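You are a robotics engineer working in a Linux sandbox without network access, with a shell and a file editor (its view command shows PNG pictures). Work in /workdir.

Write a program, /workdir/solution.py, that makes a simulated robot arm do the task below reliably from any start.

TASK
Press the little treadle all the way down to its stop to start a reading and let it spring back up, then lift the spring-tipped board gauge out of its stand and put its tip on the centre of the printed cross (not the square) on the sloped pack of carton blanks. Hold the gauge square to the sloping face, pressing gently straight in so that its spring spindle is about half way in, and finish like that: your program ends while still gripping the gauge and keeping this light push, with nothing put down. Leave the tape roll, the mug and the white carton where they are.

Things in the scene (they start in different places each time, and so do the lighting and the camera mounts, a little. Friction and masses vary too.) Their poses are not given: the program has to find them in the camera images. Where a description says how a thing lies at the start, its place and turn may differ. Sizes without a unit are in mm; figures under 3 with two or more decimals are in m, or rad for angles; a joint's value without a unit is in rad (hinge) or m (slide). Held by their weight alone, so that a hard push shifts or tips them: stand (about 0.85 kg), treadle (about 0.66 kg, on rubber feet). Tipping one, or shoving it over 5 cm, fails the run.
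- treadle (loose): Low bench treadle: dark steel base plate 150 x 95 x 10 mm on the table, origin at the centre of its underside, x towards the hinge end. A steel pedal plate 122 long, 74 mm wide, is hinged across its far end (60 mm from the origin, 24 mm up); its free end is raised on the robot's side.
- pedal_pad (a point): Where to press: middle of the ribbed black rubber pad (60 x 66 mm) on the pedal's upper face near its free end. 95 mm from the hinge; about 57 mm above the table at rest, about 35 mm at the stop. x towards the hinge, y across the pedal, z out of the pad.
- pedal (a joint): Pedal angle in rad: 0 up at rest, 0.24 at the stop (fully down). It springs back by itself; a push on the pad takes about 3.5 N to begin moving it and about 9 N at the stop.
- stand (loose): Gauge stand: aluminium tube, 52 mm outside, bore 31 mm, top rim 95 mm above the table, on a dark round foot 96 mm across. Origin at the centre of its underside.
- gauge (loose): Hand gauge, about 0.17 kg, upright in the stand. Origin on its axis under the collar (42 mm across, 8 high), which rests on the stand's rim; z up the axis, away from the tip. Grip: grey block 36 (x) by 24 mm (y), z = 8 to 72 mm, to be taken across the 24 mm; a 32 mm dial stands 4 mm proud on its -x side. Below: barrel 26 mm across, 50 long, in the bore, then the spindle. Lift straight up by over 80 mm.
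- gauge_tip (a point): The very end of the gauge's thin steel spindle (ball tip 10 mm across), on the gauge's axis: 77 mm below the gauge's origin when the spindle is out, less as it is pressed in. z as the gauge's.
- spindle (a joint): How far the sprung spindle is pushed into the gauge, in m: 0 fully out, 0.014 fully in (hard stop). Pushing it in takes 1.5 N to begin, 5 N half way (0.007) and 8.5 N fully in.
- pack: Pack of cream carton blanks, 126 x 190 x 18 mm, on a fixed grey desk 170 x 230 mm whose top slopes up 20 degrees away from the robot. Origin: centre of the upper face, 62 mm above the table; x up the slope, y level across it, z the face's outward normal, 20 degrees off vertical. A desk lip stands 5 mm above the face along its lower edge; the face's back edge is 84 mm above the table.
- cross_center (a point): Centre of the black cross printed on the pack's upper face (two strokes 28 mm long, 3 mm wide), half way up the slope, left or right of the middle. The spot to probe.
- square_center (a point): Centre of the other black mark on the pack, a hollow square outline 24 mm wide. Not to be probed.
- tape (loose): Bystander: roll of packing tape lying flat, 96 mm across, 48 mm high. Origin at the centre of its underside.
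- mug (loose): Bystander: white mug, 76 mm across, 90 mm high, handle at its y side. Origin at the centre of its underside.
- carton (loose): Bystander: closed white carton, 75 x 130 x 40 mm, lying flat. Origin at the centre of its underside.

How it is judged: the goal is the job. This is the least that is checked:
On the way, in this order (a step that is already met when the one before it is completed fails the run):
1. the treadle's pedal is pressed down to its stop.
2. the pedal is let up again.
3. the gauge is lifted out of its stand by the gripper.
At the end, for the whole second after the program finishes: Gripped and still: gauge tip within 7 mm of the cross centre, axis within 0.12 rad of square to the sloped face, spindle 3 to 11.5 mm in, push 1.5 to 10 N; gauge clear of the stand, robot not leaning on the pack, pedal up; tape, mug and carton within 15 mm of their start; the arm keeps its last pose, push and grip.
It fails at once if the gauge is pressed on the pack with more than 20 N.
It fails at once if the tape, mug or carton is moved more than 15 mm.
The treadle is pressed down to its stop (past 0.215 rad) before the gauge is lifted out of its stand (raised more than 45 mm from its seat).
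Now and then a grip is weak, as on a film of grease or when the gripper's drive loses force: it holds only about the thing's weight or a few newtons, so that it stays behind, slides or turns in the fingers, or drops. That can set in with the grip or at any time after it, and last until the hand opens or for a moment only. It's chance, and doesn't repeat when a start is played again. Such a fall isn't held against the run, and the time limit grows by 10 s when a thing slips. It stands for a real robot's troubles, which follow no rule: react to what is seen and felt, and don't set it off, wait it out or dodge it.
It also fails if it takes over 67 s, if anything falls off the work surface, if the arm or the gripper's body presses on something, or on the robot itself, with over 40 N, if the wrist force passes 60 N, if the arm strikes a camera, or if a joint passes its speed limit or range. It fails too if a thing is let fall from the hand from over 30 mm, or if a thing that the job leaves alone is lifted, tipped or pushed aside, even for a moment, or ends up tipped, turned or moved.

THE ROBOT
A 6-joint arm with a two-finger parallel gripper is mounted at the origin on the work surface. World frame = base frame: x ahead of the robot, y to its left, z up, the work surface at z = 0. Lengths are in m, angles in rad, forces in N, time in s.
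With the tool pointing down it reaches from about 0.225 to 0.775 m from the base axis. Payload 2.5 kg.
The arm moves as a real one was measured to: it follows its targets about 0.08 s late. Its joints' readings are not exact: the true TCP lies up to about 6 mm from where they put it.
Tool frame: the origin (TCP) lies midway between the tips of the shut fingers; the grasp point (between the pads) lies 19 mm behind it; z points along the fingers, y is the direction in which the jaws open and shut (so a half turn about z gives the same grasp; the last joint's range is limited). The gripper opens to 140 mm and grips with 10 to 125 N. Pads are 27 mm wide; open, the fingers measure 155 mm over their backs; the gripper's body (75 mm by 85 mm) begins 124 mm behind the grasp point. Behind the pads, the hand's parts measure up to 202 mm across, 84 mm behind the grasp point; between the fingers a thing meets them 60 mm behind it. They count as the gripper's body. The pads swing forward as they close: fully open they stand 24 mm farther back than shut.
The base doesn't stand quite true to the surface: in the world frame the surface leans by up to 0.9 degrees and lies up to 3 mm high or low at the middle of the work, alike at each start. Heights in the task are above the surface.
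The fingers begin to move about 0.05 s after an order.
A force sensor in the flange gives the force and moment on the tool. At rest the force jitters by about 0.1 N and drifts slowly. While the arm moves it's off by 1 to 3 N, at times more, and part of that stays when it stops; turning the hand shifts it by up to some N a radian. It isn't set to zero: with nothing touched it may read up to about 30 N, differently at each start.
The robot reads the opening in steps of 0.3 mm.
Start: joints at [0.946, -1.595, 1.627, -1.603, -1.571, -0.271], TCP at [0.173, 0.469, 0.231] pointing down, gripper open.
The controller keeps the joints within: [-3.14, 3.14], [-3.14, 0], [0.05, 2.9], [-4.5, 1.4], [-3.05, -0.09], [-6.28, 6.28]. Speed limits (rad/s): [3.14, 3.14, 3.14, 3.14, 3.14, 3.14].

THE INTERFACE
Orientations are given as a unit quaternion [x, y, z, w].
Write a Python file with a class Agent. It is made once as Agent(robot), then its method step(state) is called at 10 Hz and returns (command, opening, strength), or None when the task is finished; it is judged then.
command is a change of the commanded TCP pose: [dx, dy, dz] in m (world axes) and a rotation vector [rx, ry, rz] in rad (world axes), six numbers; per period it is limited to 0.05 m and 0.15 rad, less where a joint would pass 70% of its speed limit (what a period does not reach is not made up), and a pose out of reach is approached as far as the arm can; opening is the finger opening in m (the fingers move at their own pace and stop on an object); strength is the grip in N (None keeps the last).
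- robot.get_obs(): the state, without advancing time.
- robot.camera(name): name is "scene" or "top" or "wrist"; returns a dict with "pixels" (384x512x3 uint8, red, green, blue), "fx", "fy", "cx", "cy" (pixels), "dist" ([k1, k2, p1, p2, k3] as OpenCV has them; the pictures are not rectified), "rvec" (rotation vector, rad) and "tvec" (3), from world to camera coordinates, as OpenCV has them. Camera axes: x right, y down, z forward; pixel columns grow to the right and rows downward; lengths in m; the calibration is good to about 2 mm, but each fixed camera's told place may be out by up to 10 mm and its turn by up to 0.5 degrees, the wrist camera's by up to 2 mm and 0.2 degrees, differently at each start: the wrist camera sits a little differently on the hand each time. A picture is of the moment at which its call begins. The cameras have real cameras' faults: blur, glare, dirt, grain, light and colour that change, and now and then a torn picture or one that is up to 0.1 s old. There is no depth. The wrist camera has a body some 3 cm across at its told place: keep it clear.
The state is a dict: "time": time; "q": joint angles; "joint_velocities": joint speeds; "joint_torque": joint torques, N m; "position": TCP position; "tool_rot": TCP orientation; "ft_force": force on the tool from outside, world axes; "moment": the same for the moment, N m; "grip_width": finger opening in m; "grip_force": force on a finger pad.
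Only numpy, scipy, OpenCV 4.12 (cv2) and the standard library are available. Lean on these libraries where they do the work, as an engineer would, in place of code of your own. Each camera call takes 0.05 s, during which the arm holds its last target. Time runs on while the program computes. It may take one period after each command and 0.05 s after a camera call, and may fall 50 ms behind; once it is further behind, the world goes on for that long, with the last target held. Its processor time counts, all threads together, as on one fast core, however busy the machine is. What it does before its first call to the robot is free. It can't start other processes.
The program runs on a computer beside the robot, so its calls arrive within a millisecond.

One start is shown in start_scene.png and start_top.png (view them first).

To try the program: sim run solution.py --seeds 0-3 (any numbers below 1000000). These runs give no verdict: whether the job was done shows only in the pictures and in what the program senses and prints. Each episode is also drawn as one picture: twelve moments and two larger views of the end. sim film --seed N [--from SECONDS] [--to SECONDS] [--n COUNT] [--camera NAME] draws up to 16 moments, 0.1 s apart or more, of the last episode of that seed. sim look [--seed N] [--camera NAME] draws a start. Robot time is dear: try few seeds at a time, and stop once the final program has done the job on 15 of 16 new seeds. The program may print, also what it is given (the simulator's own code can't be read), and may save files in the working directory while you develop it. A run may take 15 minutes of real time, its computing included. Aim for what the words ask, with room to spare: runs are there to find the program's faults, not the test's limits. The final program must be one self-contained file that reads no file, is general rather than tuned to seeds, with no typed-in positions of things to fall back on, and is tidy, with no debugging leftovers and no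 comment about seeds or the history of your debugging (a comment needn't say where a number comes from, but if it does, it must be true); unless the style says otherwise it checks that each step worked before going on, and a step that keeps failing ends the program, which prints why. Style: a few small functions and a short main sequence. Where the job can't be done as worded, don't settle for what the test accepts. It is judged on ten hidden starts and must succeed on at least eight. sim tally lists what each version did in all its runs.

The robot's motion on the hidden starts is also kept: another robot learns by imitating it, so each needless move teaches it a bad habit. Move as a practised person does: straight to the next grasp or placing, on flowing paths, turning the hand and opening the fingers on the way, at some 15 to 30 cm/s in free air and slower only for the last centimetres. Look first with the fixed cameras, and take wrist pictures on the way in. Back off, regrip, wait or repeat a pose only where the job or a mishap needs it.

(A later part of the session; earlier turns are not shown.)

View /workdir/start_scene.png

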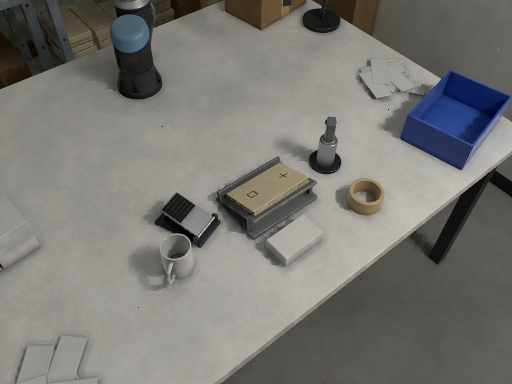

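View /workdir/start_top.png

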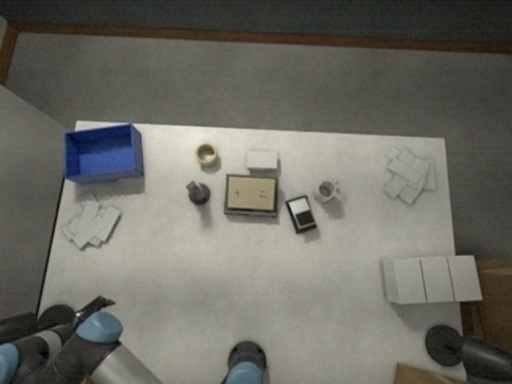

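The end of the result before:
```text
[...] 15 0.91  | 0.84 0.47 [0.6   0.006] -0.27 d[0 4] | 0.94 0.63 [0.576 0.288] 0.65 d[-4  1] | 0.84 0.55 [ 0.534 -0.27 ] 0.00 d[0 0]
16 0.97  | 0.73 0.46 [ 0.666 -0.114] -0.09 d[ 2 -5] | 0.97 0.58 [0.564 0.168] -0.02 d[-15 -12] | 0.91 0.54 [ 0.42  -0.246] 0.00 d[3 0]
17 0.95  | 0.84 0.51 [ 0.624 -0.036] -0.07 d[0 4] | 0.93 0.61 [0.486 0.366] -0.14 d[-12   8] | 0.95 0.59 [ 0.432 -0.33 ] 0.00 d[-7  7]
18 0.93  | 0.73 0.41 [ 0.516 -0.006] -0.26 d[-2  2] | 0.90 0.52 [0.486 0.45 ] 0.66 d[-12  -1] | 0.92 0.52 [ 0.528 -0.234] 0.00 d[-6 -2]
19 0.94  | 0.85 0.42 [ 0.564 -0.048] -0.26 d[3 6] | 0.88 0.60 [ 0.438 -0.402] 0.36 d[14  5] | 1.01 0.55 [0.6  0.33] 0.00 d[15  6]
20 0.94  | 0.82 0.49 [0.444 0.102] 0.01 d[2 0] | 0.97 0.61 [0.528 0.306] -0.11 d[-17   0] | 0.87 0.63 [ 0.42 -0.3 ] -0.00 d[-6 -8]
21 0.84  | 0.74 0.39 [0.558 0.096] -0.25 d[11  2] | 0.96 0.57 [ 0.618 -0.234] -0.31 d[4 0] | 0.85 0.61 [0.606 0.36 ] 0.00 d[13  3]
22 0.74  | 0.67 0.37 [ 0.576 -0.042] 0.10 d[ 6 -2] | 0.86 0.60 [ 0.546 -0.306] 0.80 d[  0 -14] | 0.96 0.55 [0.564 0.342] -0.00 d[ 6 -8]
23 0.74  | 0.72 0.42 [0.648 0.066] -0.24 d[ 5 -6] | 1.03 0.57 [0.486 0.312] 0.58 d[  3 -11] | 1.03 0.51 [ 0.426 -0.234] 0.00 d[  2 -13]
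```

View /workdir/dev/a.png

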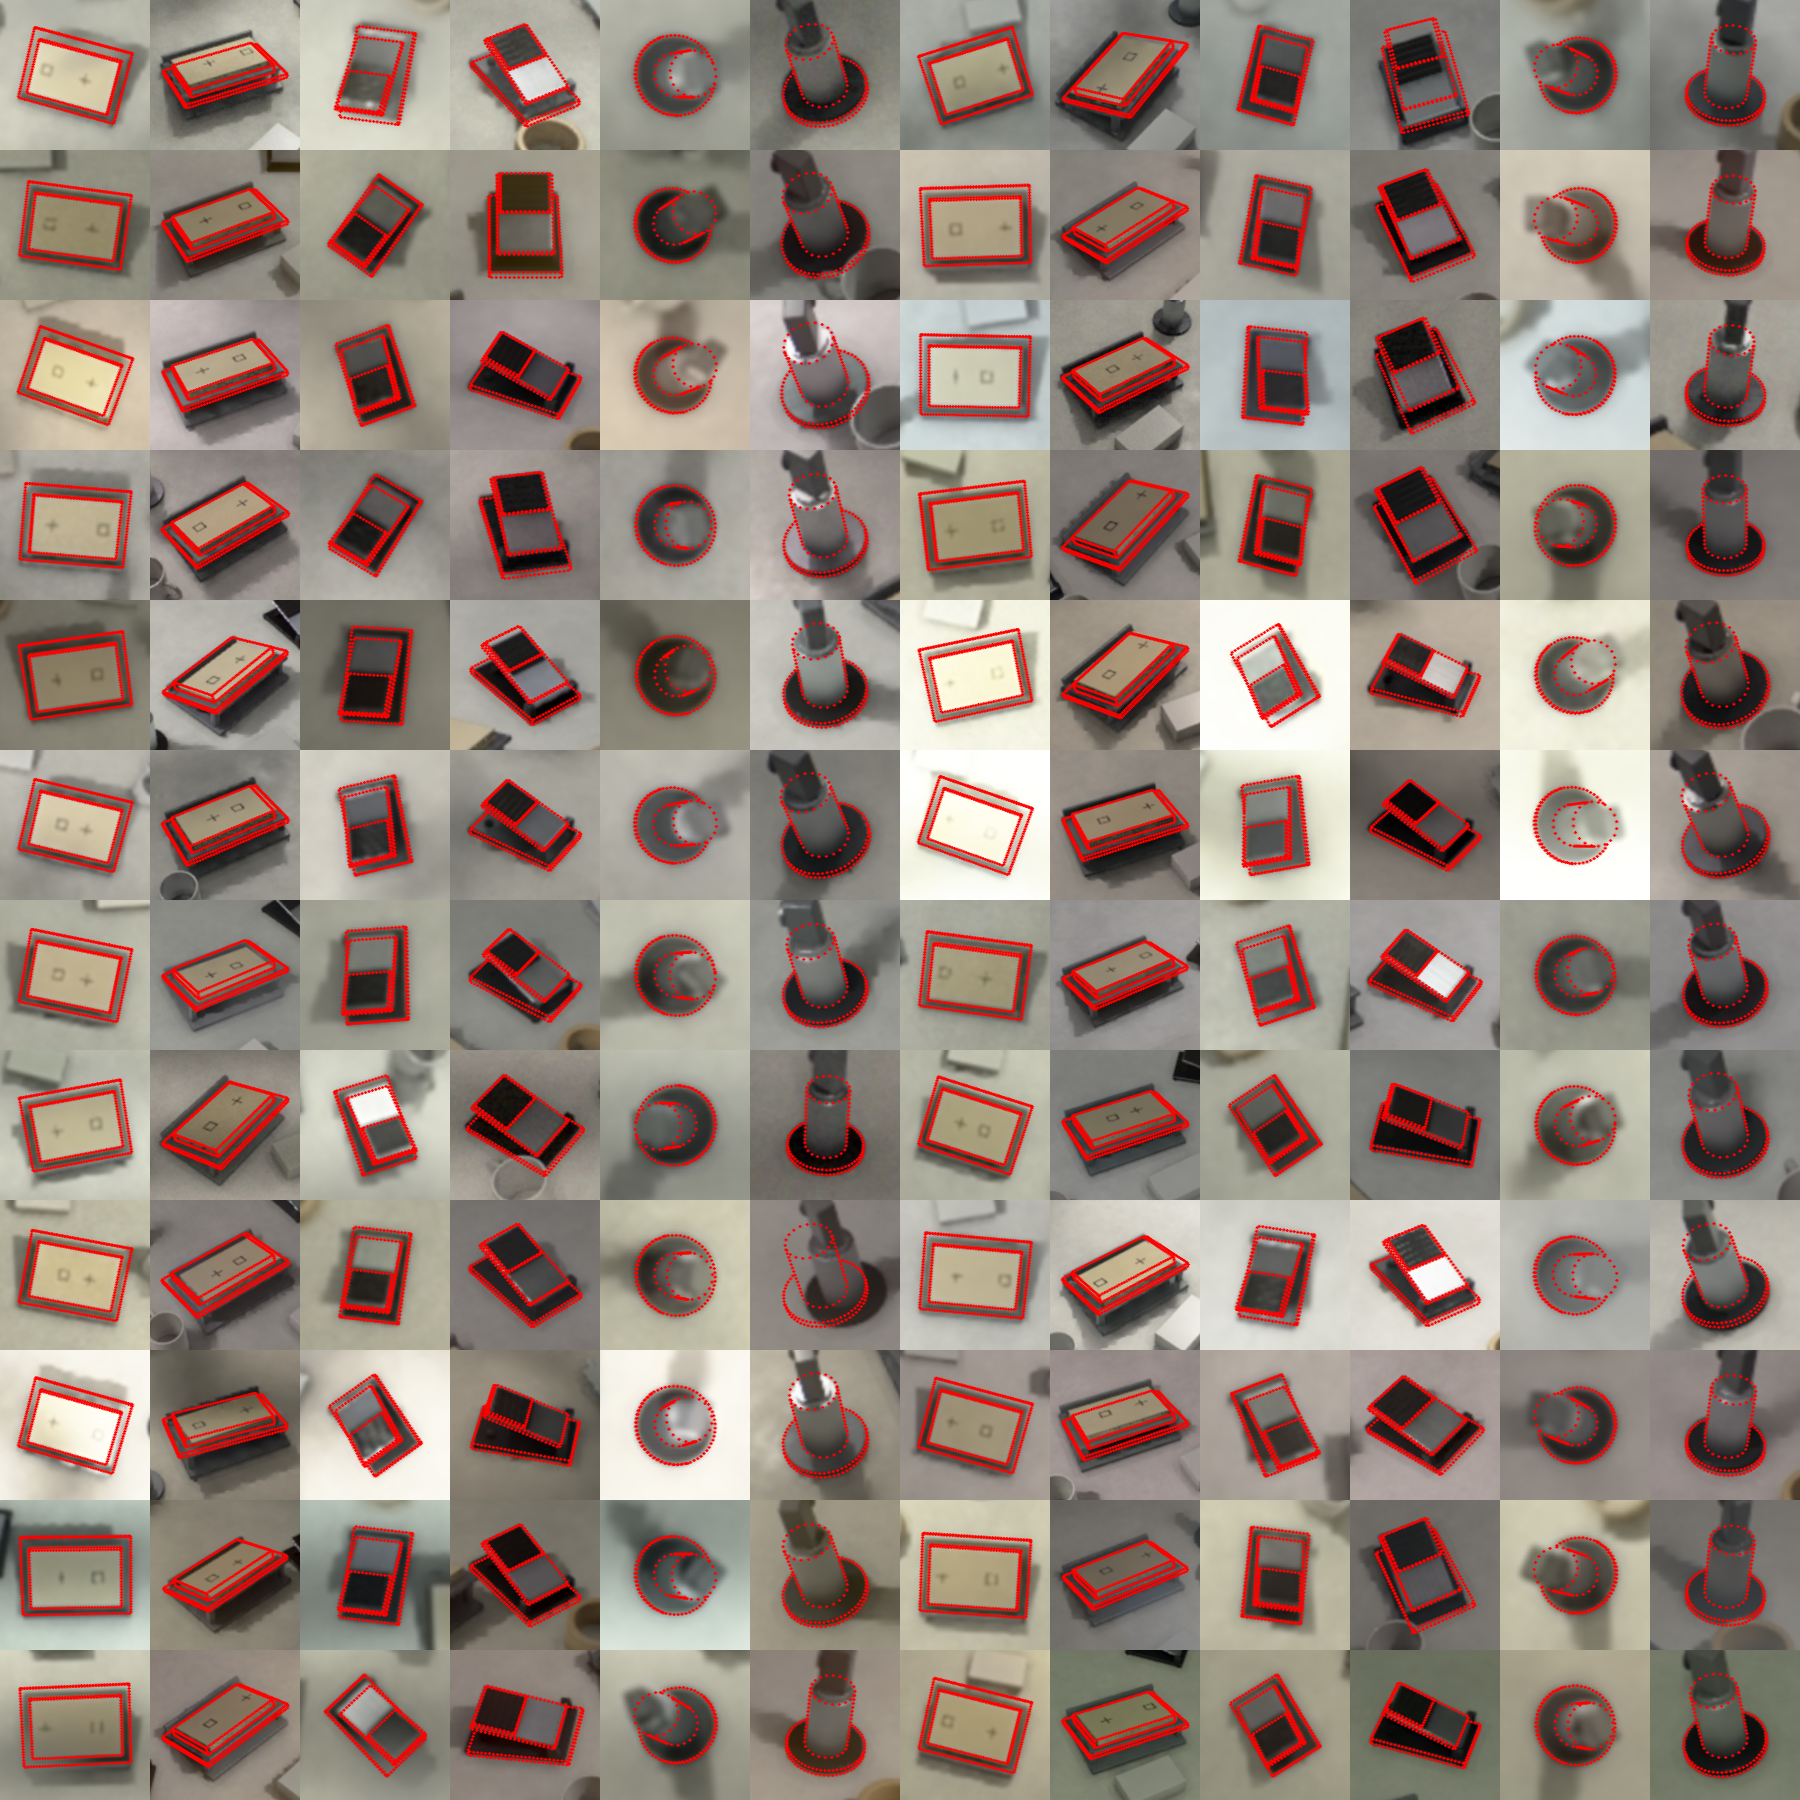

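```bash
cd /workdir; python3 - <<'E'
s=open('dev/vis.py').read()
s=s[:s.index('# ---------------------------------------------------------------- pictures')]
s=s.replace('import cv2\n','from collections import deque\n\nimport cv2\n')
s+='''# ---------------------------------------------------------------- pictures

def contrast(step, level):
    """How clear a colour step is at that brightness, from 0 to 1."""
    return step / (step + 0.08 * (level + 25))


def edge_maps(image):
    """Edge clearness across 8 directions, one map below the other."""
    gx, gy = (cv2.Sobel(image, cv2.CV_32F, *d, scale=1 / 8) for d in ((1, 0), (0, 1)))
    xx, xy, yy, level = (cv2.transform(v, np.full((1, 3), 1 / 3)) for v in (gx * gx, gx * gy, gy * gy, image))
    clear = contrast(np.sqrt(xx + yy), level) / (xx + yy + 1)
    maps = [clear * np.maximum((xx - yy) * c + 2 * xy * s, 0)
            for c, s in np.float32([(np.cos(a), np.sin(a)) for a in np.arange(8) * np.pi / 4])]
    return cv2.GaussianBlur(np.vstack(maps), (0, 0), 0.8)


class View:
    """One picture with its camera."""

    def __init__(self, shot):
        self.focal, self.centre = np.array([shot["fx"], shot["fy"]]), np.array([shot["cx"], shot["cy"]])
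        self.from_world = pose(*shot["tvec"], turn=shot["rvec"])
        self.image = cv2.GaussianBlur(np.float32(shot["pixels"]), (0, 0), 0.6)
        self.maps = edge_maps(self.image)

    def project(self, points, T):
        p = apply(self.from_world @ T, points)
        return p[..., :2] / np.maximum(p[..., 2:], 0.01) * self.focal + self.centre

    def sample(self, pixels):
        return cv2.remap(self.image, np.float32(pixels), None, cv2.INTER_LINEAR, borderMode=cv2.BORDER_REPLICATE)

    def edges(self, shape, T):
        """Visible edge points of a shape at pose T: in its own frame, as pixels, and their normals in the picture."""
        points, directions = visible_edges(shape, inv(self.from_world @ T)[:3, 3])
        pixels = self.project(points, T)
        along = unit(self.project(points + 0.001 * directions, T) - pixels)
        return points, pixels, along[:, ::-1] * [-1, 1]

    def match(self, shape, T, shifts, count=60):
        """How well the shape's edges lie on the picture's edges, at pose T moved by each of shifts."""
        points, _, normals = self.edges(shape, T)
        some = np.linspace(0, len(points) - 1, count).astype(int)
        rows = np.round(np.arctan2(normals[some, 1], normals[some, 0]) * 8 / np.pi) % 8 * len(self.image)
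        p = np.float32(apply(self.from_world @ T, points[some]).T)[:, :, None]
        p = p + np.float32(self.from_world[:3, :3] @ shifts.T)[:, None]
        u, v = (p[k] / p[2] * float(self.focal[k]) + float(self.centre[k]) for k in (0, 1))
        v = np.clip(v, 0, len(self.image) - 1) + np.float32(rows)[:, None]
        return cv2.remap(self.maps, u, v, cv2.INTER_LINEAR).mean(0)

    def best(self, shape, poses, shifts):
        scores = np.array([self.match(shape, T, shifts, 120) for T in poses])
        k, i = np.unravel_index(scores.argmax(), scores.shape)
        return pose(*shifts[i]) @ poses[k]

    def fit(self, shape, T, spread, reaches=(2, 1.5, 1, 0.8)):
        """Move a pose until the shape's edges lie on the picture's. spread: how far it may be out
        along and about its own axes. Returns the pose and how clearly the edges were found (0 to 1)."""
        moved, stiffness = np.zeros(6), 0.5 / np.maximum(spread, 1e-6)
        for reach in reaches:
            points, pixels, normals = self.edges(shape, T)
            offsets = np.arange(-2 * reach - 1.5, 2 * reach + 1.6, 0.5)
            line = self.sample(pixels[:, None] + offsets[:, None] * normals[:, None])
            step = np.linalg.norm(line[:, 2:] - line[:, :-2], axis=2) / np.sqrt(3)
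            left, peak, right = step[:, :-2], step[:, 1:-1], step[:, 2:]
            where = offsets[2:-2] + 0.25 * np.clip((right - left) / np.maximum(2 * peak - left - right, 1e-3), -1, 1)
            weight = contrast(peak, line[:, 2:-2].mean(2)) * (peak > left) * (peak >= right)
            weight = weight * np.exp(-0.5 * (where / reach) ** 2)
            best = np.arange(len(points)), weight.argmax(1)
            where, weight = where[best], weight[best]
            slopes = np.array([((self.project(points, T @ pose(*d[:3], turn=d[3:])) - pixels) * normals).sum(1) / 1e-4
                               for d in np.eye(6) * 1e-4]).T
            change = np.linalg.lstsq(np.vstack([slopes * weight[:, None], np.diag(stiffness)]),
                                     np.r_[where * weight, -moved * stiffness], rcond=None)[0]
            T, moved = T @ pose(*change[:3], turn=change[3:]), moved + change
        return T, weight.mean()


def grid(xs, ys, zs=(0,)):
    return np.stack(np.meshgrid(xs, ys, zs, indexing="ij"), -1).reshape(-1, 3)


def span(half, step):
    return np.arange(-round(half / step), round(half / step) + 1) * step


def yaws(half, step):
    return [pose(turn=angle * UP) for angle in span(half, step)]


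def search(shape, top, scene, turns):
    """Find a shape anywhere on the table in front of the robot, with both fixed cameras."""
    xs, ys, cell = span(0.25, 0.006), span(0.12, 0.006), 0.006
    tiles, total = span(0.5, len(ys) * cell), 0
    for view, slack in ((top, 1), (scene, 7)):
        score = [np.hstack([view.match(shape, pose(0.52, y) @ turn, grid(xs, ys)).reshape(len(xs), -1) for y in tiles]) for turn in turns]
        total = total + ndimage.maximum_filter(np.array(score), (1, slack, slack))
    k, i, j = np.unravel_index(total.argmax(), total.shape)
    return pose(0.52 + xs[i], tiles[0] + ys[0] + j * cell) @ turns[k], total.max()


def find_cross(view, pack):
    """Place of the cross in the frame of the pack's face, and how much it looks like a cross."""
    xs, ys = span(0.030, 0.001), span(0.092, 0.001)
    face = view.sample(view.project(grid(xs, ys), pack @ FACE).reshape(len(xs), len(ys), 2)).mean(2)
    a, b = np.abs(np.mgrid[-18:19, -18:19])
    cross = cv2.GaussianBlur(np.float32((np.minimum(a, b) > 1) | (np.maximum(a, b) > 14)), (0, 0), 1.5)
    score = cv2.matchTemplate(face, cross, cv2.TM_CCOEFF_NORMED)
    near = np.maximum(score - 0.85 * score.max(), 0)
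    i, j = ndimage.center_of_mass(near)
    return pose(xs[18] + i * 0.001, ys[18] + j * 0.001), score.max()


# ---------------------------------------------------------------- arm

DOWN = pose(turn=(np.pi, 0, 0))


class Arm:
    def __init__(self, robot):
        self.robot = robot
        self.opening, self.strength = 0.14, 60.0

    def start(self):
        self.target = self.tool
        self.leads = deque([self.tool] * 4, maxlen=4)

    @property
    def tool(self):
        return pose(*self.state["position"], turn=Rotation.from_quat(self.state["tool_rot"]).as_rotvec())

    def tick(self, lead=None):
        self.leads.append(self.leads[-1] if lead is None else lead)
        mean = np.mean(self.leads, 0)
        old, self.target = self.target, pose(*mean[:3, 3], turn=turn_of(mean))
        return np.r_[(self.target - old)[:3, 3], turn_of(self.target @ inv(old))], self.opening, self.strength

    def move(self, goal, speed=0.28):
        while True:
            lead = self.leads[-1]
            shift, turn = (goal() - lead)[:3, 3], turn_of(goal() @ inv(lead))
            periods = max(np.linalg.norm(shift) / speed / 0.1, np.linalg.norm(turn) / 0.12, 1)
            yield self.tick(pose(*lead[:3, 3] + shift / periods) @ pose(turn=turn / periods) @ pose(turn=turn_of(lead)))
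            if periods == 1:
                return

    def nudge(self, shift):
        self.leads.extend([pose(*shift) @ lead for lead in self.leads])
        return self.tick()

    def wait(self, periods=4):
        for _ in range(periods):
            yield self.tick()

    def look(self, camera="wrist"):
        return View(self.robot.camera(camera))
'''
open('dev/vis.py','w').write(s)
open('dev/main1.py','w').write('''
class Thing:
    def __init__(self, name, shape, T, turns):
        self.name, self.shape, self.pose, self.seen, self.turns = name, shape, T, [], turns
    def look(self, view):
        T = view.best(self.shape, [self.pose @ t for t in self.turns], grid(span(.027,.003), span(.027,.003)))
        T, q = view.fit(self.shape, T, [.01,.01,.005,0,0,.2])
        self.pose = T
        print(self.name, T[:3,3].round(4), round(turn_of(T)[2],3), round(q,2))

def watching(moves, watch, every=2):
    for k, command in enumerate(moves):
        yield command
        if k % every == 0: watch()

def job(arm):
    arm.start()
    top, scene = arm.look("top"), arm.look("scene")
    pack = Thing('pack', PACK, search(PACK, top, scene, yaws(.6,.1))[0], yaws(.05,.05))
    treadle = Thing('treadle', TREADLE, search(TREADLE, top, scene, yaws(1.05,.15))[0], yaws(.08,.08))
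    stand = Thing('stand', LOADED_STAND, search(STAND, top, scene, yaws(0,1))[0], yaws(1.5,.25))
    arm.opening = 0
    pad = lambda h: treadle.pose @ pose(-0.035, 0, h) @ DOWN
    yield from arm.move(lambda: pad(.2) @ pose(-.02))
    yield from watching(arm.move(lambda: pad(.075), .2), lambda: treadle.look(arm.look()))
    yield from arm.wait(4)
    treadle.look(arm.look())
    zero = arm.state['ft_force'][2]
    while arm.state['ft_force'][2] - zero < 16 and arm.target[2,3] > 0.02:
        yield arm.nudge(-UP * (0.003 if arm.target[2,3] > treadle.pose[2,3] + .045 else .0007))
    yield from arm.wait(2)
    yield from arm.move(lambda: pad(.14), .2)
    arm.opening = .07
    grasp = lambda h: stand.pose @ pose(0,0,h) @ DOWN
    def w():
        v = arm.look()
        if np.linalg.norm((arm.tool - pack.pose)[:2,3]) < .15:
            pack.look(v); print(find_cross(v, pack.pose)[0][:2,3], find_cross(v, pack.pose)[1]); pack.cross = find_cross(v, pack.pose)[0]
        if np.linalg.norm((arm.tool - stand.pose)[:2,3]) < .2: stand.look(v)
    yield from watching(arm.move(lambda: grasp(.23)), w)
    yield from arm.wait(4)
    stand.look(arm.look())
    yield from watching(arm.move(lambda: grasp(.113), .12), lambda: stand.look(arm.look()))
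    yield from arm.wait(4)
    stand.look(arm.look())
    arm.opening = 0
    yield from arm.wait(6)
    arm.look()
    held = inv(arm.tool) @ stand.pose @ SEAT
    yield from watching(arm.move(lambda: grasp(.113+.11), .2), arm.look)
    probe = lambda h: pack.pose @ FACE @ pack.cross @ pose(0,0,h) @ inv(held @ TIP)
    yield from watching(arm.move(lambda: probe(.05)), arm.look)
    yield from arm.wait(4)
    v = arm.look(); pack.look(v); print(find_cross(v, pack.pose))
    yield from arm.move(lambda: probe(.012), .1)
    yield from arm.wait(8)
    v = arm.look(); pack.look(v)
    n = (pack.pose @ FACE)[:3,2]
    zero = arm.state['ft_force'] @ n
    for _ in range(26):
        if arm.state['ft_force'] @ n - zero > 5.5: break
        yield arm.nudge(-n*.001)
    yield from arm.wait(10)
    arm.look(); arm.look('scene')

class Agent:
    def __init__(self, robot):
        self.arm = Arm(robot)
        self.job = job(self.arm)
    def step(self, state):
        self.arm.state = state
        return next(self.job, None)
''')
open('dev/logwrap.py','w').write('''
import pickle as _pk, os as _os, time as _tm
_Agent = Agent
class _Rob:
    def __init__(s, r): s.r = r; s.im = []
    def get_obs(s): return s.r.get_obs()
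    def camera(s, n):
        st = s.r.get_obs(); c = s.r.camera(n); s.im.append((n, st, c)); return c
class Agent:
    def __init__(s, r): s.r = _Rob(r); s.a = _Agent(s.r); s.log = []
    def step(s, st):
        try: c = s.a.step(st)
        except Exception:
            import traceback; print(traceback.format_exc()); c = None
        s.log.append((st, c, s.a.arm.target.copy()))
        if c is None:
            f = '/workdir/dev/d1/tmp%d_%d.pkl' % (_os.getpid(), _tm.time()*1000); _pk.dump((s.log, s.r.im), open(f, 'wb')); print('FILE', f)
        return c
''')
E
cat dev/vis.py dev/main1.py dev/logwrap.py > dev/run.py; sim run dev/run.py --seeds 0-1 | python3 dev/ren.py v
cat > dev/pl.py <<'E'
import sys,pickle,numpy as np
np.set_printoptions(precision=1,suppress=True,linewidth=200,floatmode='fixed',sign=' ')
log,im=pickle.load(open(f'dev/d1/s{sys.argv[1]}.pkl','rb'))
a,b=map(float,sys.argv[2:4])
for s,c,T in log:
    if a<=s['time']<=b: print('%.2f'%s['time'],s['position']*1000,'next',T[:3,3]*1000,'F',s['ft_force']-log[0][0]['ft_force'],'ax %.2f'%(-(s['ft_force']-log[0][0]['ft_force'])@T[:3,2]),'w%.1f'%(s['grip_width']*1000),'%.1f'%s['grip_force'])
E
python3 dev/pl.py 0 0 30
```

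```text
seed 0: ran (21.41 s, 0.71 s of it while the program computed)
  peaks (forces smoothed over 0.04 s; joint_speed as a share of its limit): {'wrist_N': 21.63, 'joint_speed': 0.28}
  printed:
    treadle [ 0.5339  0.4052 -0.0045] -0.163 0.48
    treadle [ 0.5477  0.403  -0.003 ] -0.156 0.55
    treadle [ 0.5474  0.4025 -0.0009] -0.158 0.59
    treadle [ 0.5473  0.4019 -0.0034] -0.159 0.5
    treadle [ 0.5456  0.4017 -0.0018] -0.152 0.51
    pack [ 5.472e-01  6.820e-02 -3.000e-04] -0.27 0.36
    [ 0.00075331 -0.03005716] 0.81430274
    pack [0.5461 0.0672 0.0013] -0.271 0.29
    [ 0.00077423 -0.02879161] 0.8811148
    pack [0.5462 0.0664 0.0052] -0.274 0.3
    [-5.67367678e-05 -2.76124656e-02] 0.95303345
    pack [0.5452 0.0654 0.0054] -0.273 0.29
    [-3.54769388e-05 -2.73982410e-02] 0.9509321
    pack [0.5445 0.0641 0.0068] -0.274 0.36
    [-0.00031086 -0.02720146] 0.92660385
    stand [ 4.462e-01 -2.854e-01 -4.000e-04] 0.098 0.47
    stand [ 0.4455 -0.2854  0.0013] 0.142 0.48
    stand [ 0.4437 -0.286   0.    ] 0.089 0.46
    stand [ 0.4433 -0.2864  0.0023] 0.039 0.58
    stand [ 0.4433 -0.2861  0.0024] 0.051 0.59
    stand [ 0.4429 -0.2864  0.0016] 0.013 0.59
    stand [ 0.4425 -0.2862  0.0008] 0.022 0.56
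    stand [ 0.4424 -0.2862  0.001 ] 0.02 0.56
    stand [ 0.4423 -0.286   0.0015] 0.012 0.56
    stand [ 0.4423 -0.2861  0.0024] -0.017 0.55
    pack [0.5451 0.0665 0.0039] -0.268 0.4
    (array([[ 1.        ,  0.        ,  0.        , -0.00241671],
           [ 0.        ,  1.        ,  0.        ,  0.04891288],
           [ 0.        ,  0.        ,  1.        ,  0.        ],
           [ 0.        ,  0.        ,  0.        ,  1.        ]]), np.float32(0.6094979))
    pack [0.5451 0.0661 0.0034] -0.269 0.39
seed 1: ran (22.81 s, 0.86 s of it while the program computed)
  peaks (forces smoothed over 0.04 s; joint_speed as a share of its limit): {'wrist_N': 25.73, 'joint_speed': 0.25}
  printed:
    treadle [ 0.5994 -0.2771  0.0012] -0.3 0.59
    treadle [ 0.5915 -0.2744  0.0051] -0.293 0.58
    treadle [ 0.5985 -0.2766  0.0009] -0.289 0.6
    treadle [ 0.5971 -0.2764  0.0008] -0.29 0.59
    treadle [ 0.5958 -0.2765  0.0006] -0.29 0.58
    pack [0.6454 0.058  0.0024] 0.294 0.35
    [-9.81744313e-05 -6.30076412e-02] 0.93597996
    pack [0.6456 0.0586 0.0012] 0.29 0.31
    [ 0.00102437 -0.06355177] 0.88016826
    pack [6.461e-01 5.880e-02 4.000e-04] 0.293 0.29
    [ 0.00125125 -0.06388214] 0.88901854
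    pack [ 0.6463  0.0602 -0.0031] 0.298 0.29
    [ 0.00107329 -0.06609651] 0.8860694
    stand [0.5772 0.3414 0.0011] 0.381 0.45
    stand [0.5781 0.3416 0.0016] 0.409 0.38
    stand [0.579  0.3418 0.005 ] 0.429 0.39
    stand [0.5798 0.3418 0.0009] 0.366 0.53
    stand [5.797e-01 3.417e-01 4.000e-04] 0.361 0.54
    stand [ 0.5793  0.3415 -0.001 ] 0.357 0.52
    stand [ 0.579   0.3412 -0.0011] 0.362 0.55
    stand [ 0.5789  0.3412 -0.0015] 0.356 0.54
    stand [ 0.579   0.3412 -0.0008] 0.355 0.49
    stand [ 5.787e-01  3.410e-01 -5.000e-04] 0.357 0.5
    pack [0.6455 0.0552 0.0018] 0.292 0.4
    (array([[ 1.00000000e+00,  0.00000000e+00,  0.00000000e+00,
            -3.61637659e-04],
           [ 0.00000000e+00,  1.00000000e+00,  0.00000000e+00,
            -6.37623752e-02],
           [ 0.00000000e+00,  0.00000000e+00,  1.00000000e+00,
             0.00000000e+00],
           [ 0.00000000e+00,  0.00000000e+00,  0.00000000e+00,
             1.00000000e+00]]), np.float32(0.97755694))
    pack [0.6452 0.0553 0.0016] 0.29 0.42
seed 0 drawn, picture: /workdir/pics/film_29_0.png
seed 1 drawn, picture: /workdir/pics/film_29_1.png
2 run
0.00 [ 173.2  469.0  231.2] next [ 180.0  467.7  230.5] F [ 0.0  0.0  0.0] ax 0.00 w140.1 0.0
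0.91 [ 175.3  468.7  231.0] next [ 193.7  465.2  229.1] F [-1.0 -0.2 -1.2] ax -1.19 w130.1 0.0
1.01 [ 183.8  467.1  230.2] next [ 214.1  461.3  227.1] F [-0.3  0.7 -1.0] ax -0.96 w105.1 0.0
1.11 [ 199.1  464.3  228.7] next [ 241.3  456.1  224.3] F [-0.3  1.0 -1.0] ax -1.02 w80.1 0.0
1.21 [ 221.2  460.3  226.5] next [ 268.6  451.0  221.6] F [ 1.2  1.4 -0.7] ax -0.74 w55.0 0.0
1.31 [ 248.0  455.2  223.8] next [ 295.8  445.8  218.9] F [-1.3  0.6 -1.2] ax -1.21 w30.0 0.0
1.41 [ 275.3  450.0  221.1] next [ 323.1  440.6  216.1] F [ 1.4  0.8 -1.0] ax -0.99 w5.3 0.0
1.51 [ 302.5  444.8  218.3] next [ 350.3  435.5  213.4] F [ 3.4 -0.7 -0.9] ax -0.87 w0.0 0.0
1.61 [ 329.8  439.6  215.6] next [ 377.6  430.3  210.7] F [ 2.8  0.0  0.6] ax 0.63 w0.0 0.0
1.71 [ 357.0  434.5  212.8] next [ 404.8  425.1  207.9] F [ 4.1 -1.6 -0.6] ax -0.57 w0.0 0.0
1.81 [ 384.3  429.3  210.1] next [ 432.1  420.0  205.2] F [ 3.0 -2.0 -1.2] ax -1.23 w0.0 0.0
1.91 [ 411.5  424.1  207.4] next [ 455.2  415.6  202.9] F [ 4.4 -3.9 -0.2] ax -0.19 w0.0 0.0
2.01 [ 437.5  419.1  204.7] next [ 472.2  412.4  196.3] F [ 4.7 -4.8 -0.0] ax -0.01 w0.0 0.0
2.11 [ 459.2  415.0  201.0] next [ 483.1  410.5  185.4] F [ 4.7 -4.1  0.2] ax 0.21 w0.0 0.0
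2.26 [ 475.7  411.9  193.0] next [ 487.7  410.0  170.3] F [ 3.7 -4.4  1.8] ax 1.77 w0.0 0.0
2.36 [ 484.1  410.6  181.6] next [ 491.1  409.9  150.7] F [ 3.9 -4.9 -0.2] ax -0.18 w0.0 0.0
2.51 [ 489.1  410.2  164.5] next [ 495.3  409.7  131.2] F [ 3.3 -6.2  1.3] ax 1.29 w0.0 0.0
2.61 [ 492.4  410.0  146.0] next [ 500.5  409.4  112.0] F [ 4.2 -5.8 -0.2] ax -0.22 w0.0 0.0
2.76 [ 497.2  409.8  125.5] next [ 505.8  408.8   95.3] F [ 5.3 -3.9  0.7] ax 0.73 w0.0 0.0
2.86 [ 501.9  409.3  108.1] next [ 509.7  408.4   83.5] F [ 3.8 -5.6  0.2] ax 0.16 w0.0 0.0
3.01 [ 507.1  408.7   91.7] next [ 512.0  408.2   76.4] F [ 2.8 -6.2  0.9] ax 0.88 w0.0 0.0
3.11 [ 510.1  408.4   82.0] next [ 512.8  408.1   74.1] F [ 5.2 -4.4 -0.8] ax -0.77 w0.0 0.0
3.21 [ 511.9  408.0   75.9] next [ 512.8  408.1   74.1] F [ 4.1 -5.8 -0.7] ax -0.73 w0.0 0.0
3.31 [ 512.7  408.0   74.0] next [ 512.8  408.1   71.1] F [ 4.3 -5.4 -0.3] ax -0.30 w0.0 0.0
3.46 [ 512.9  408.1   73.2] next [ 512.8  408.1   68.1] F [ 3.6 -4.7  1.1] ax 1.07 w0.0 0.0
3.56 [ 512.8  408.1   70.4] next [ 512.8  408.1   65.1] F [ 4.2 -5.8 -0.3] ax -0.34 w0.0 0.0
3.66 [ 512.8  408.1   67.4] next [ 512.8  408.1   62.1] F [ 4.2 -5.8 -0.7] ax -0.66 w0.0 0.0
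3.76 [ 512.8  408.1   64.4] next [ 512.8  408.1   59.1] F [ 4.4 -5.2 -0.0] ax -0.02 w0.0 0.0
3.86 [ 512.8  408.1   61.4] next [ 512.8  408.1   56.1] F [ 2.2 -5.9  3.7] ax 3.73 w0.0 1.3
3.96 [ 512.7  408.2   58.5] next [ 512.8  408.1   53.1] F [ 1.2 -4.9  4.1] ax 4.12 w-0.0 1.6
4.06 [ 512.6  408.3   55.6] next [ 512.8  408.1   50.1] F [ 1.0 -4.6  5.2] ax 5.16 w-0.0 1.9
4.16 [ 512.5  408.4   52.6] next [ 512.8  408.1   47.1] F [ 0.6 -5.5  5.3] ax 5.27 w-0.0 2.2
4.26 [ 512.5  408.4   49.6] next [ 512.8  408.1   44.1] F [ 0.8 -5.8  6.1] ax 6.10 w-0.0 2.5
4.36 [ 512.4  408.4   46.6] next [ 512.8  408.1   41.1] F [-1.2 -5.1  5.2] ax 5.21 w-0.0 2.8
4.46 [ 512.3  408.5   43.6] next [ 512.8  408.1   40.4] F [-1.0 -4.8  6.9] ax 6.88 w-0.0 3.1
4.56 [ 512.2  408.5   41.3] next [ 512.8  408.1   39.7] F [-2.1 -4.1  7.0] ax 7.03 w-0.0 3.3
4.66 [ 512.2  408.5   40.5] next [ 512.8  408.1   39.0] F [-2.3 -5.0  7.4] ax 7.40 w-0.0 3.4
4.76 [ 512.3  408.5   39.9] next [ 512.8  408.1   38.3] F [-2.2 -4.9  7.2] ax 7.16 w-0.0 3.4
4.86 [ 512.3  408.5   39.2] next [ 512.8  408.1   37.6] F [-2.3 -5.0  7.2] ax 7.20 w-0.0 3.5
4.96 [ 512.3  408.5   38.5] next [ 512.8  408.1   36.9] F [-2.4 -4.4  7.2] ax 7.17 w-0.0 3.6
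5.06 [ 512.3  408.6   37.8] next [ 512.8  408.1   36.2] F [-2.1 -4.9  7.3] ax 7.28 w-0.0 3.6
5.16 [ 512.3  408.6   37.1] next [ 512.8  408.1   35.5] F [-3.1 -5.2  7.4] ax 7.39 w-0.0 3.7
5.26 [ 512.3  408.6   36.4] next [ 512.8  408.1   34.8] F [-3.3 -5.5 10.8] ax 10.76 w-0.0 5.1
5.36 [ 512.3  408.6   36.1] next [ 512.8  408.1   34.8] F [-5.7 -6.1 16.5] ax 16.52 w0.0 7.9
5.46 [ 512.3  408.7   35.9] next [ 512.8  408.1   34.8] F [-6.9 -7.3 19.0] ax 19.01 w0.0 9.2
5.56 [ 512.3  408.7   35.9] next [ 512.7  408.0   39.8] F [-6.6 -7.1 18.8] ax 18.80 w0.0 9.1
5.66 [ 512.2  408.5   37.1] next [ 512.5  407.9   49.8] F [-0.5 -4.6  6.5] ax 6.48 w-0.0 3.6
5.76 [ 512.7  408.4   43.0] next [ 512.3  407.7   64.8] F [ 5.3 -4.2  4.0] ax 4.00 w-0.0 2.7
5.86 [ 513.2  407.9   54.3] next [ 511.9  407.5   84.8] F [ 8.7 -6.1  1.3] ax 1.31 w-0.0 1.5
5.96 [ 512.2  407.6   69.9] next [ 511.6  407.3  104.8] F [ 5.0 -5.4 -0.4] ax -0.40 w-0.0 0.0
6.06 [ 511.9  407.5   89.6] next [ 511.3  407.2  120.6] F [ 5.3 -4.9 -0.9] ax -0.86 w-0.0 0.0
6.16 [ 511.7  407.4  108.5] next [ 510.4  400.1  132.4] F [ 3.3 -4.9  0.1] ax 0.06 w-0.0 0.0
6.26 [ 511.2  405.1  123.4] next [ 508.9  386.3  140.1] F [ 3.4 -5.2 -0.2] ax -0.16 w10.0 0.0
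6.41 [ 509.9  395.9  134.7] next [ 506.8  365.6  143.7] F [ 4.1 -4.2 -1.2] ax -1.15 w47.3 0.0
6.51 [ 508.5  380.8  140.8] next [ 504.0  337.9  147.4] F [ 2.4 -4.8 -0.4] ax -0.42 w69.2 0.0
6.66 [ 506.1  357.1  144.9] next [ 501.3  310.3  151.1] F [ 6.5 -2.4 -0.6] ax -0.60 w70.1 0.0
6.76 [ 503.6  331.0  148.3] next [ 498.5  282.7  154.7] F [ 3.7 -5.1 -0.1] ax -0.10 w70.1 0.0
6.91 [ 500.6  301.8  152.3] next [ 495.8  255.1  158.4] F [ 3.4 -2.3  0.3] ax 0.29 w70.1 0.0
7.01 [ 498.0  275.8  155.7] next [ 493.0  227.5  162.1] F [ 4.3 -5.3  0.2] ax 0.24 w70.1 0.0
7.16 [ 495.1  246.5  159.7] next [ 490.2  199.8  165.8] F [ 5.5 -1.5  1.6] ax 1.56 w70.1 0.0
7.26 [ 492.5  220.5  163.1] next [ 487.5  172.2  169.5] F [ 4.0 -3.2 -0.6] ax -0.64 w70.1 0.0
7.41 [ 489.6  191.3  167.0] next [ 484.7  144.6  173.1] F [ 4.0 -1.9 -0.3] ax -0.32 w70.1 0.0
7.51 [ 487.0  165.3  170.4] next [ 481.9  117.0  176.8] F [ 3.9 -3.7 -0.9] ax -0.95 w70.1 0.0
7.66 [ 484.0  136.1  174.4] next [ 479.2   89.4  180.5] F [ 4.0 -3.2 -0.8] ax -0.76 w70.1 0.0
7.76 [ 481.5  110.1  177.8] next [ 476.4   61.7  184.2] F [ 3.9 -3.6  0.7] ax 0.72 w70.1 0.0
7.91 [ 478.5   80.9  181.7] next [ 473.6   34.1  187.9] F [ 4.6 -1.0  0.4] ax 0.44 w70.1 0.0
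8.01 [ 476.0   54.9  185.1] next [ 470.9    6.5  191.5] F [ 3.9 -5.0 -0.9] ax -0.94 w70.1 0.0
8.16 [ 473.0   25.6  189.0] next [468.1 -21.1 195.2] F [ 3.7 -3.1 -0.9] ax -0.93 w70.1 0.0
8.26 [470.5  -0.3 192.5] next [465.3 -48.7 198.9] F [ 5.8 -4.6 -0.7] ax -0.65 w70.1 0.0
8.41 [467.4 -29.6 196.4] next [462.6 -76.3 202.6] F [ 4.5 -3.1 -0.2] ax -0.18 w70.1 0.0
8.51 [464.9 -55.5 199.9] next [ 459.8 -104.0  206.3] F [ 4.1 -1.9 -0.5] ax -0.53 w70.1 0.0
8.66 [461.9 -84.8 203.7] next [ 457.1 -131.6  210.0] F [ 4.3 -4.9 -2.0] ax -2.01 w70.1 0.0
8.76 [ 459.4 -110.7  207.2] next [ 454.6 -159.2  213.6] F [ 6.8 -3.8 -0.4] ax -0.35 w70.1 0.0
8.91 [ 456.5 -140.0  211.1] next [ 452.4 -186.9  217.2] F [ 4.5 -3.5 -0.0] ax -0.04 w70.1 0.0
9.01 [ 454.3 -166.0  214.6] next [ 450.3 -214.6  220.9] F [ 4.2 -4.4  0.8] ax 0.77 w70.1 0.0
9.16 [ 451.9 -195.3  218.3] next [ 448.5 -242.2  224.8] F [ 5.1 -2.1 -0.2] ax -0.20 w70.1 0.0
9.26 [ 450.2 -221.3  222.0] next [ 446.6 -263.5  227.6] F [ 4.6 -3.8  0.5] ax 0.45 w70.1 0.0
9.41 [ 448.0 -248.6  225.6] next [ 445.1 -277.9  229.5] F [ 3.3 -2.8  1.1] ax 1.09 w70.1 0.0
9.51 [ 446.4 -266.6  228.0] next [ 444.2 -285.4  230.3] F [ 3.6 -4.2 -0.6] ax -0.61 w70.1 0.0
9.61 [ 444.9 -279.4  229.5] next [ 443.7 -286.0  230.0] F [ 5.2 -5.0  0.9] ax 0.88 w70.1 0.0
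9.71 [ 444.0 -285.2  230.1] next [ 443.7 -286.0  230.0] F [ 3.9 -4.7 -0.8] ax -0.83 w70.1 0.0
9.81 [ 443.7 -286.0  230.0] next [ 443.7 -286.0  227.0] F [ 4.2 -4.3 -0.2] ax -0.16 w70.1 0.0
9.96 [ 443.7 -286.0  229.1] next [ 443.6 -286.0  221.0] F [ 3.8 -4.5  0.2] ax 0.24 w70.1 0.0
10.11 [ 443.7 -286.1  225.2] next [ 443.6 -286.0  212.0] F [ 4.1 -3.6  1.2] ax 1.19 w70.1 0.0
10.21 [ 443.7 -286.1  218.7] next [ 443.5 -286.0  200.0] F [ 3.1 -3.7 -0.1] ax -0.09 w70.1 0.0
10.36 [ 443.7 -286.2  208.5] next [ 443.5 -286.1  188.0] F [ 4.1 -5.1  1.5] ax 1.47 w70.1 0.0
10.46 [ 443.6 -286.1  197.1] next [ 443.4 -286.1  176.0] F [ 4.6 -3.5 -1.0] ax -0.96 w70.1 0.0
10.61 [ 443.6 -286.2  184.5] next [ 443.2 -286.1  164.0] F [ 4.8 -5.0  1.2] ax 1.19 w70.1 0.0
10.71 [ 443.5 -286.2  173.1] next [ 443.1 -286.2  152.0] F [ 4.1 -5.0  1.4] ax 1.42 w70.1 0.0
10.86 [ 443.3 -286.3  160.5] next [ 442.9 -286.2  140.0] F [ 3.6 -4.5  1.0] ax 0.95 w70.1 0.0
10.96 [ 443.1 -286.2  149.1] next [ 442.7 -286.1  129.1] F [ 5.5 -4.0 -0.5] ax -0.50 w70.1 0.0
11.11 [ 442.9 -286.2  136.8] next [ 442.5 -286.1  121.3] F [ 3.9 -5.4  0.2] ax 0.20 w70.1 0.0
11.21 [ 442.6 -286.1  127.4] next [ 442.4 -286.0  116.4] F [ 3.7 -3.3 -0.9] ax -0.91 w70.1 0.0
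11.31 [ 442.4 -286.0  120.2] next [ 442.3 -286.0  114.5] F [ 4.0 -4.7 -0.3] ax -0.28 w70.1 0.0
11.41 [ 442.3 -286.0  116.1] next [ 442.3 -286.0  114.5] F [ 4.6 -4.8 -0.9] ax -0.89 w70.1 0.0
11.51 [ 442.3 -285.9  114.6] next [ 442.3 -286.0  114.5] F [ 4.2 -4.2 -0.9] ax -0.86 w70.1 0.0
11.66 [ 442.4 -286.0  114.5] next [ 442.3 -286.0  114.5] F [ 4.3 -4.2 -0.1] ax -0.08 w60.0 0.0
11.76 [ 442.3 -286.0  114.5] next [ 442.3 -286.0  114.5] F [ 4.2 -4.0 -0.1] ax -0.14 w35.0 0.0
11.86 [ 442.4 -286.1  114.6] next [ 442.3 -286.0  114.5] F [ 4.5 -4.1  1.0] ax 1.02 w23.1 58.3
11.96 [ 442.4 -286.1  114.6] next [ 442.3 -286.0  114.5] F [ 4.6 -4.3  0.8] ax 0.83 w23.1 58.3
12.06 [ 442.4 -286.1  114.6] next [ 442.3 -286.0  114.5] F [ 4.7 -4.2  0.9] ax 0.85 w23.1 58.3
12.16 [ 442.4 -286.1  114.6] next [ 442.3 -286.0  119.5] F [ 4.4 -4.0  0.8] ax 0.80 w23.1 58.3
12.31 [ 442.2 -285.8  115.9] next [ 442.3 -286.0  129.5] F [ 4.2 -3.9 -2.7] ax -2.74 w23.1 58.4
12.46 [ 442.1 -285.7  122.2] next [ 442.3 -286.0  144.5] F [ 3.4 -3.9 -3.1] ax -3.09 w23.1 58.4
12.56 [ 442.1 -285.8  133.2] next [ 442.3 -286.0  164.5] F [ 3.9 -2.8 -3.3] ax -3.26 w23.1 58.4
12.71 [ 442.1 -285.7  150.2] next [ 442.3 -286.1  184.5] F [ 4.0 -5.1 -3.9] ax -3.87 w23.1 58.4
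12.81 [ 442.3 -286.0  169.2] next [ 442.3 -286.1  202.2] F [ 3.6 -3.9 -2.2] ax -2.20 w23.1 58.4
12.96 [ 442.2 -285.9  189.6] next [ 443.3 -279.1  214.5] F [ 4.4 -4.8 -3.1] ax -3.16 w23.1 58.4
13.06 [ 442.7 -283.9  204.7] next [ 445.2 -265.3  221.3] F [ 4.7 -5.1 -1.1] ax -1.17 w23.1 58.4
13.21 [ 443.9 -274.9  216.3] next [ 448.1 -244.6  222.8] F [ 4.7 -6.8 -2.8] ax -3.10 w23.1 58.4
13.31 [ 446.1 -259.9  221.2] next [ 452.0 -216.9  221.0] F [ 4.3 -5.9 -1.9] ax -2.27 w23.1 58.4
13.46 [ 449.5 -236.2  222.2] next [ 455.8 -189.2  219.3] F [ 4.1 -6.9 -0.1] ax -0.65 w23.1 58.5
13.56 [ 453.1 -210.1  220.4] next [ 459.7 -161.5  217.6] F [ 3.7 -5.4 -2.0] ax -2.55 w23.1 58.5
13.71 [ 457.2 -180.8  218.8] next [ 463.6 -133.8  215.8] F [ 3.9 -7.6 -1.7] ax -2.55 w23.1 58.5
13.81 [ 460.8 -154.7  217.0] next [ 467.4 -106.2  214.1] F [ 2.7 -6.5 -0.6] ax -1.31 w23.1 58.5
13.96 [ 464.9 -125.4  215.3] next [471.3 -78.5 212.4] F [ 2.2 -7.9  1.0] ax 0.11 w23.1 58.5
14.06 [468.6 -99.4 213.5] next [475.1 -50.8 210.6] F [ 3.8 -3.8 -0.4] ax -1.48 w23.1 58.5
14.21 [472.6 -70.1 211.7] next [479.0 -23.1 208.9] F [ 5.3 -7.4 -0.2] ax -2.09 w23.1 58.5
14.31 [476.3 -44.1 210.0] next [ 482.9    4.5  207.2] F [ 4.0 -4.8  0.1] ax -1.45 w23.1 58.5
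14.46 [480.4 -14.7 208.3] next [ 486.0   26.6  205.8] F [ 4.4 -8.5 -0.8] ax -2.78 w23.1 58.5
14.56 [ 483.7    9.5  206.6] next [ 488.1   41.8  204.8] F [ 4.6 -5.8 -0.9] ax -2.84 w23.1 58.5
14.71 [ 486.5   31.3  205.3] next [ 489.2   50.0  204.3] F [ 3.5 -7.1  0.2] ax -1.65 w23.1 58.5
14.81 [ 488.1   43.4  204.5] next [ 489.4   51.3  204.2] F [ 4.3 -4.8  1.3] ax -0.66 w23.1 58.5
14.91 [ 489.0   50.0  204.0] next [ 489.4   51.3  204.2] F [ 3.7 -5.9 -0.9] ax -2.56 w23.1 58.5
15.01 [ 489.2   51.4  204.0] next [ 490.2   51.3  201.9] F [ 3.6 -5.7 -0.2] ax -1.92 w23.1 58.5
15.16 [ 489.6   51.4  203.3] next [ 491.8   51.1  197.1] F [ 3.1 -6.1 -0.1] ax -1.67 w23.1 58.5
15.26 [ 490.6   51.2  200.4] next [ 494.3   50.8  190.1] F [ 3.7 -6.1  0.1] ax -1.66 w23.1 58.5
15.36 [ 492.5   51.0  195.1] next [ 497.5   50.5  180.6] F [ 4.2 -6.4 -0.2] ax -2.14 w23.1 58.5
15.46 [ 495.1   50.8  187.5] next [ 500.0   50.2  173.3] F [ 4.0 -4.9  1.2] ax -0.67 w23.1 58.5
15.56 [ 497.9   50.5  178.7] next [ 501.7   50.0  168.4] F [ 4.5 -6.9 -0.0] ax -2.13 w23.1 58.5
15.66 [ 500.2   50.2  171.9] next [ 502.6   49.9  165.8] F [ 5.6 -5.9 -1.0] ax -3.38 w23.1 58.5
15.76 [ 501.7   50.0  167.6] next [ 502.7   49.9  165.6] F [ 5.0 -5.3 -0.5] ax -2.56 w23.1 58.5
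15.86 [ 502.3   50.0  165.6] next [ 502.7   49.9  165.6] F [ 3.4 -5.6 -0.2] ax -1.85 w23.1 58.5
15.96 [ 502.5   50.0  165.4] next [ 502.7   49.9  165.6] F [ 3.4 -5.2  0.1] ax -1.52 w23.1 58.5
16.06 [ 502.5   50.0  165.4] next [ 502.7   49.9  165.6] F [ 3.6 -5.2  0.0] ax -1.64 w23.1 58.5
16.16 [ 502.5   50.0  165.4] next [ 502.7   49.9  165.6] F [ 3.5 -4.9  0.0] ax -1.56 w23.1 58.5
16.26 [ 502.5   50.0  165.4] next [ 502.7   49.9  165.6] F [ 3.5 -5.0  0.1] ax -1.48 w23.1 58.5
16.36 [ 502.5   49.9  165.4] next [ 503.0   49.8  164.7] F [ 3.5 -5.0  0.2] ax -1.38 w23.1 58.5
16.51 [ 502.7   49.9  165.1] next [ 503.3   49.7  163.7] F [ 3.8 -4.9  0.1] ax -1.61 w23.1 58.5
16.61 [ 502.9   49.8  164.3] next [ 503.7   49.6  162.8] F [ 4.0 -5.1 -0.2] ax -1.97 w23.1 58.5
16.71 [ 503.3   49.7  163.3] next [ 504.0   49.5  161.9] F [ 3.6 -4.8 -0.0] ax -1.67 w23.1 58.5
16.81 [ 503.6   49.7  162.3] next [ 504.3   49.5  160.9] F [ 3.9 -5.3 -0.4] ax -2.13 w23.1 58.5
16.91 [ 503.9   49.6  161.4] next [ 504.7   49.4  160.0] F [ 4.7 -6.2  0.1] ax -2.02 w23.1 58.5
17.01 [ 504.2   49.5  160.5] next [ 505.0   49.3  159.0] F [ 4.3 -6.7  0.3] ax -1.76 w23.1 58.5
17.11 [ 504.6   49.4  159.5] next [ 505.3   49.2  158.1] F [ 4.1 -5.5  1.2] ax -0.70 w23.1 58.5
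17.21 [ 504.9   49.3  158.6] next [ 505.6   49.1  157.2] F [ 4.1 -5.6 -0.1] ax -1.96 w23.1 58.5
17.31 [ 505.2   49.2  157.6] next [ 506.0   49.0  156.2] F [ 3.5 -5.9 -0.1] ax -1.74 w23.1 58.5
17.41 [ 505.6   49.1  156.7] next [ 506.3   48.9  155.3] F [ 4.3 -6.5 -0.3] ax -2.29 w23.1 58.5
17.51 [ 505.9   49.0  155.8] next [ 506.6   48.8  154.3] F [ 3.8 -7.1 -0.7] ax -2.53 w23.1 58.5
17.61 [ 506.2   48.9  154.8] next [ 507.0   48.7  153.4] F [ 3.4 -5.5 -0.9] ax -2.49 w23.1 58.5
17.71 [ 506.6   48.8  153.9] next [ 507.3   48.6  152.5] F [ 3.1 -5.7 -0.4] ax -1.92 w23.1 58.5
17.81 [ 506.9   48.8  153.0] next [ 507.6   48.5  151.5] F [ 3.5 -5.2 -0.0] ax -1.65 w23.1 58.5
17.91 [ 507.2   48.7  152.0] next [ 507.9   48.5  150.6] F [ 4.0 -5.2 -0.4] ax -2.18 w23.1 58.5
18.01 [ 507.6   48.6  151.1] next [ 508.3   48.4  149.6] F [ 3.2 -5.4  2.2] ax 0.46 w23.1 58.6
18.11 [ 507.9   48.5  150.2] next [ 508.6   48.3  148.7] F [ 3.1 -5.3  2.5] ax 0.82 w23.1 58.7
18.21 [ 508.2   48.4  149.3] next [ 508.9   48.2  147.8] F [ 1.9 -5.5  2.1] ax 0.84 w23.1 58.7
18.31 [ 508.6   48.3  148.4] next [ 509.3   48.1  146.8] F [ 2.4 -6.1  3.0] ax 1.52 w23.1 58.8
18.41 [ 508.9   48.2  147.5] next [ 509.6   48.0  145.9] F [ 2.0 -6.0  3.7] ax 2.23 w23.1 58.9
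18.51 [ 509.3   48.1  146.6] next [ 509.9   47.9  144.9] F [ 1.8 -5.6  4.4] ax 3.05 w23.1 58.9
18.61 [ 509.6   48.0  145.7] next [ 510.3   47.8  144.0] F [ 1.2 -5.4  4.3] ax 3.12 w23.1 59.0
18.71 [ 509.9   47.9  144.8] next [ 510.6   47.7  143.1] F [ 1.0 -5.0  4.7] ax 3.66 w23.1 59.1
18.81 [ 510.3   47.8  143.8] next [ 510.9   47.6  142.1] F [ 1.1 -4.6  5.1] ax 4.04 w23.1 59.2
18.91 [ 510.6   47.7  142.9] next [ 511.2   47.5  141.2] F [ 1.5 -5.8  5.4] ax 4.01 w23.1 59.2
19.01 [ 510.9   47.6  142.0] next [ 511.2   47.5  141.2] F [ 0.3 -5.8  5.4] ax 4.41 w23.1 59.3
19.11 [ 511.2   47.6  141.4] next [ 511.2   47.5  141.2] F [ 0.9 -5.6  6.3] ax 5.08 w23.1 59.3
19.21 [ 511.2   47.6  141.3] next [ 511.2   47.5  141.2] F [ 0.6 -5.3  6.0] ax 4.94 w23.1 59.4
19.31 [ 511.2   47.6  141.3] next [ 511.2   47.5  141.2] F [ 0.6 -5.3  6.1] ax 5.02 w23.1 59.4
19.41 [ 511.2   47.6  141.3] next [ 511.2   47.5  141.2] F [ 0.5 -5.3  6.2] ax 5.21 w23.1 59.4
19.51 [ 511.2   47.6  141.3] next [ 511.2   47.5  141.2] F [ 0.6 -5.5  6.1] ax 5.02 w23.1 59.4
19.61 [ 511.2   47.5  141.3] next [ 511.2   47.5  141.2] F [ 0.7 -5.3  6.0] ax 4.92 w23.1 59.4
19.71 [ 511.2   47.6  141.3] next [ 511.2   47.5  141.2] F [ 0.5 -5.3  6.4] ax 5.32 w23.1 59.4
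19.81 [ 511.2   47.5  141.3] next [ 511.2   47.5  141.2] F [ 1.0 -5.3  6.1] ax 4.91 w23.1 59.4
19.91 [ 511.2   47.5  141.4] next [ 511.2   47.5  141.2] F [ 0.7 -5.4  6.1] ax 5.01 w23.1 59.4
20.01 [ 511.2   47.5  141.3] next [ 511.2   47.5  141.2] F [ 0.5 -5.3  6.0] ax 5.02 w23.1 59.4
```

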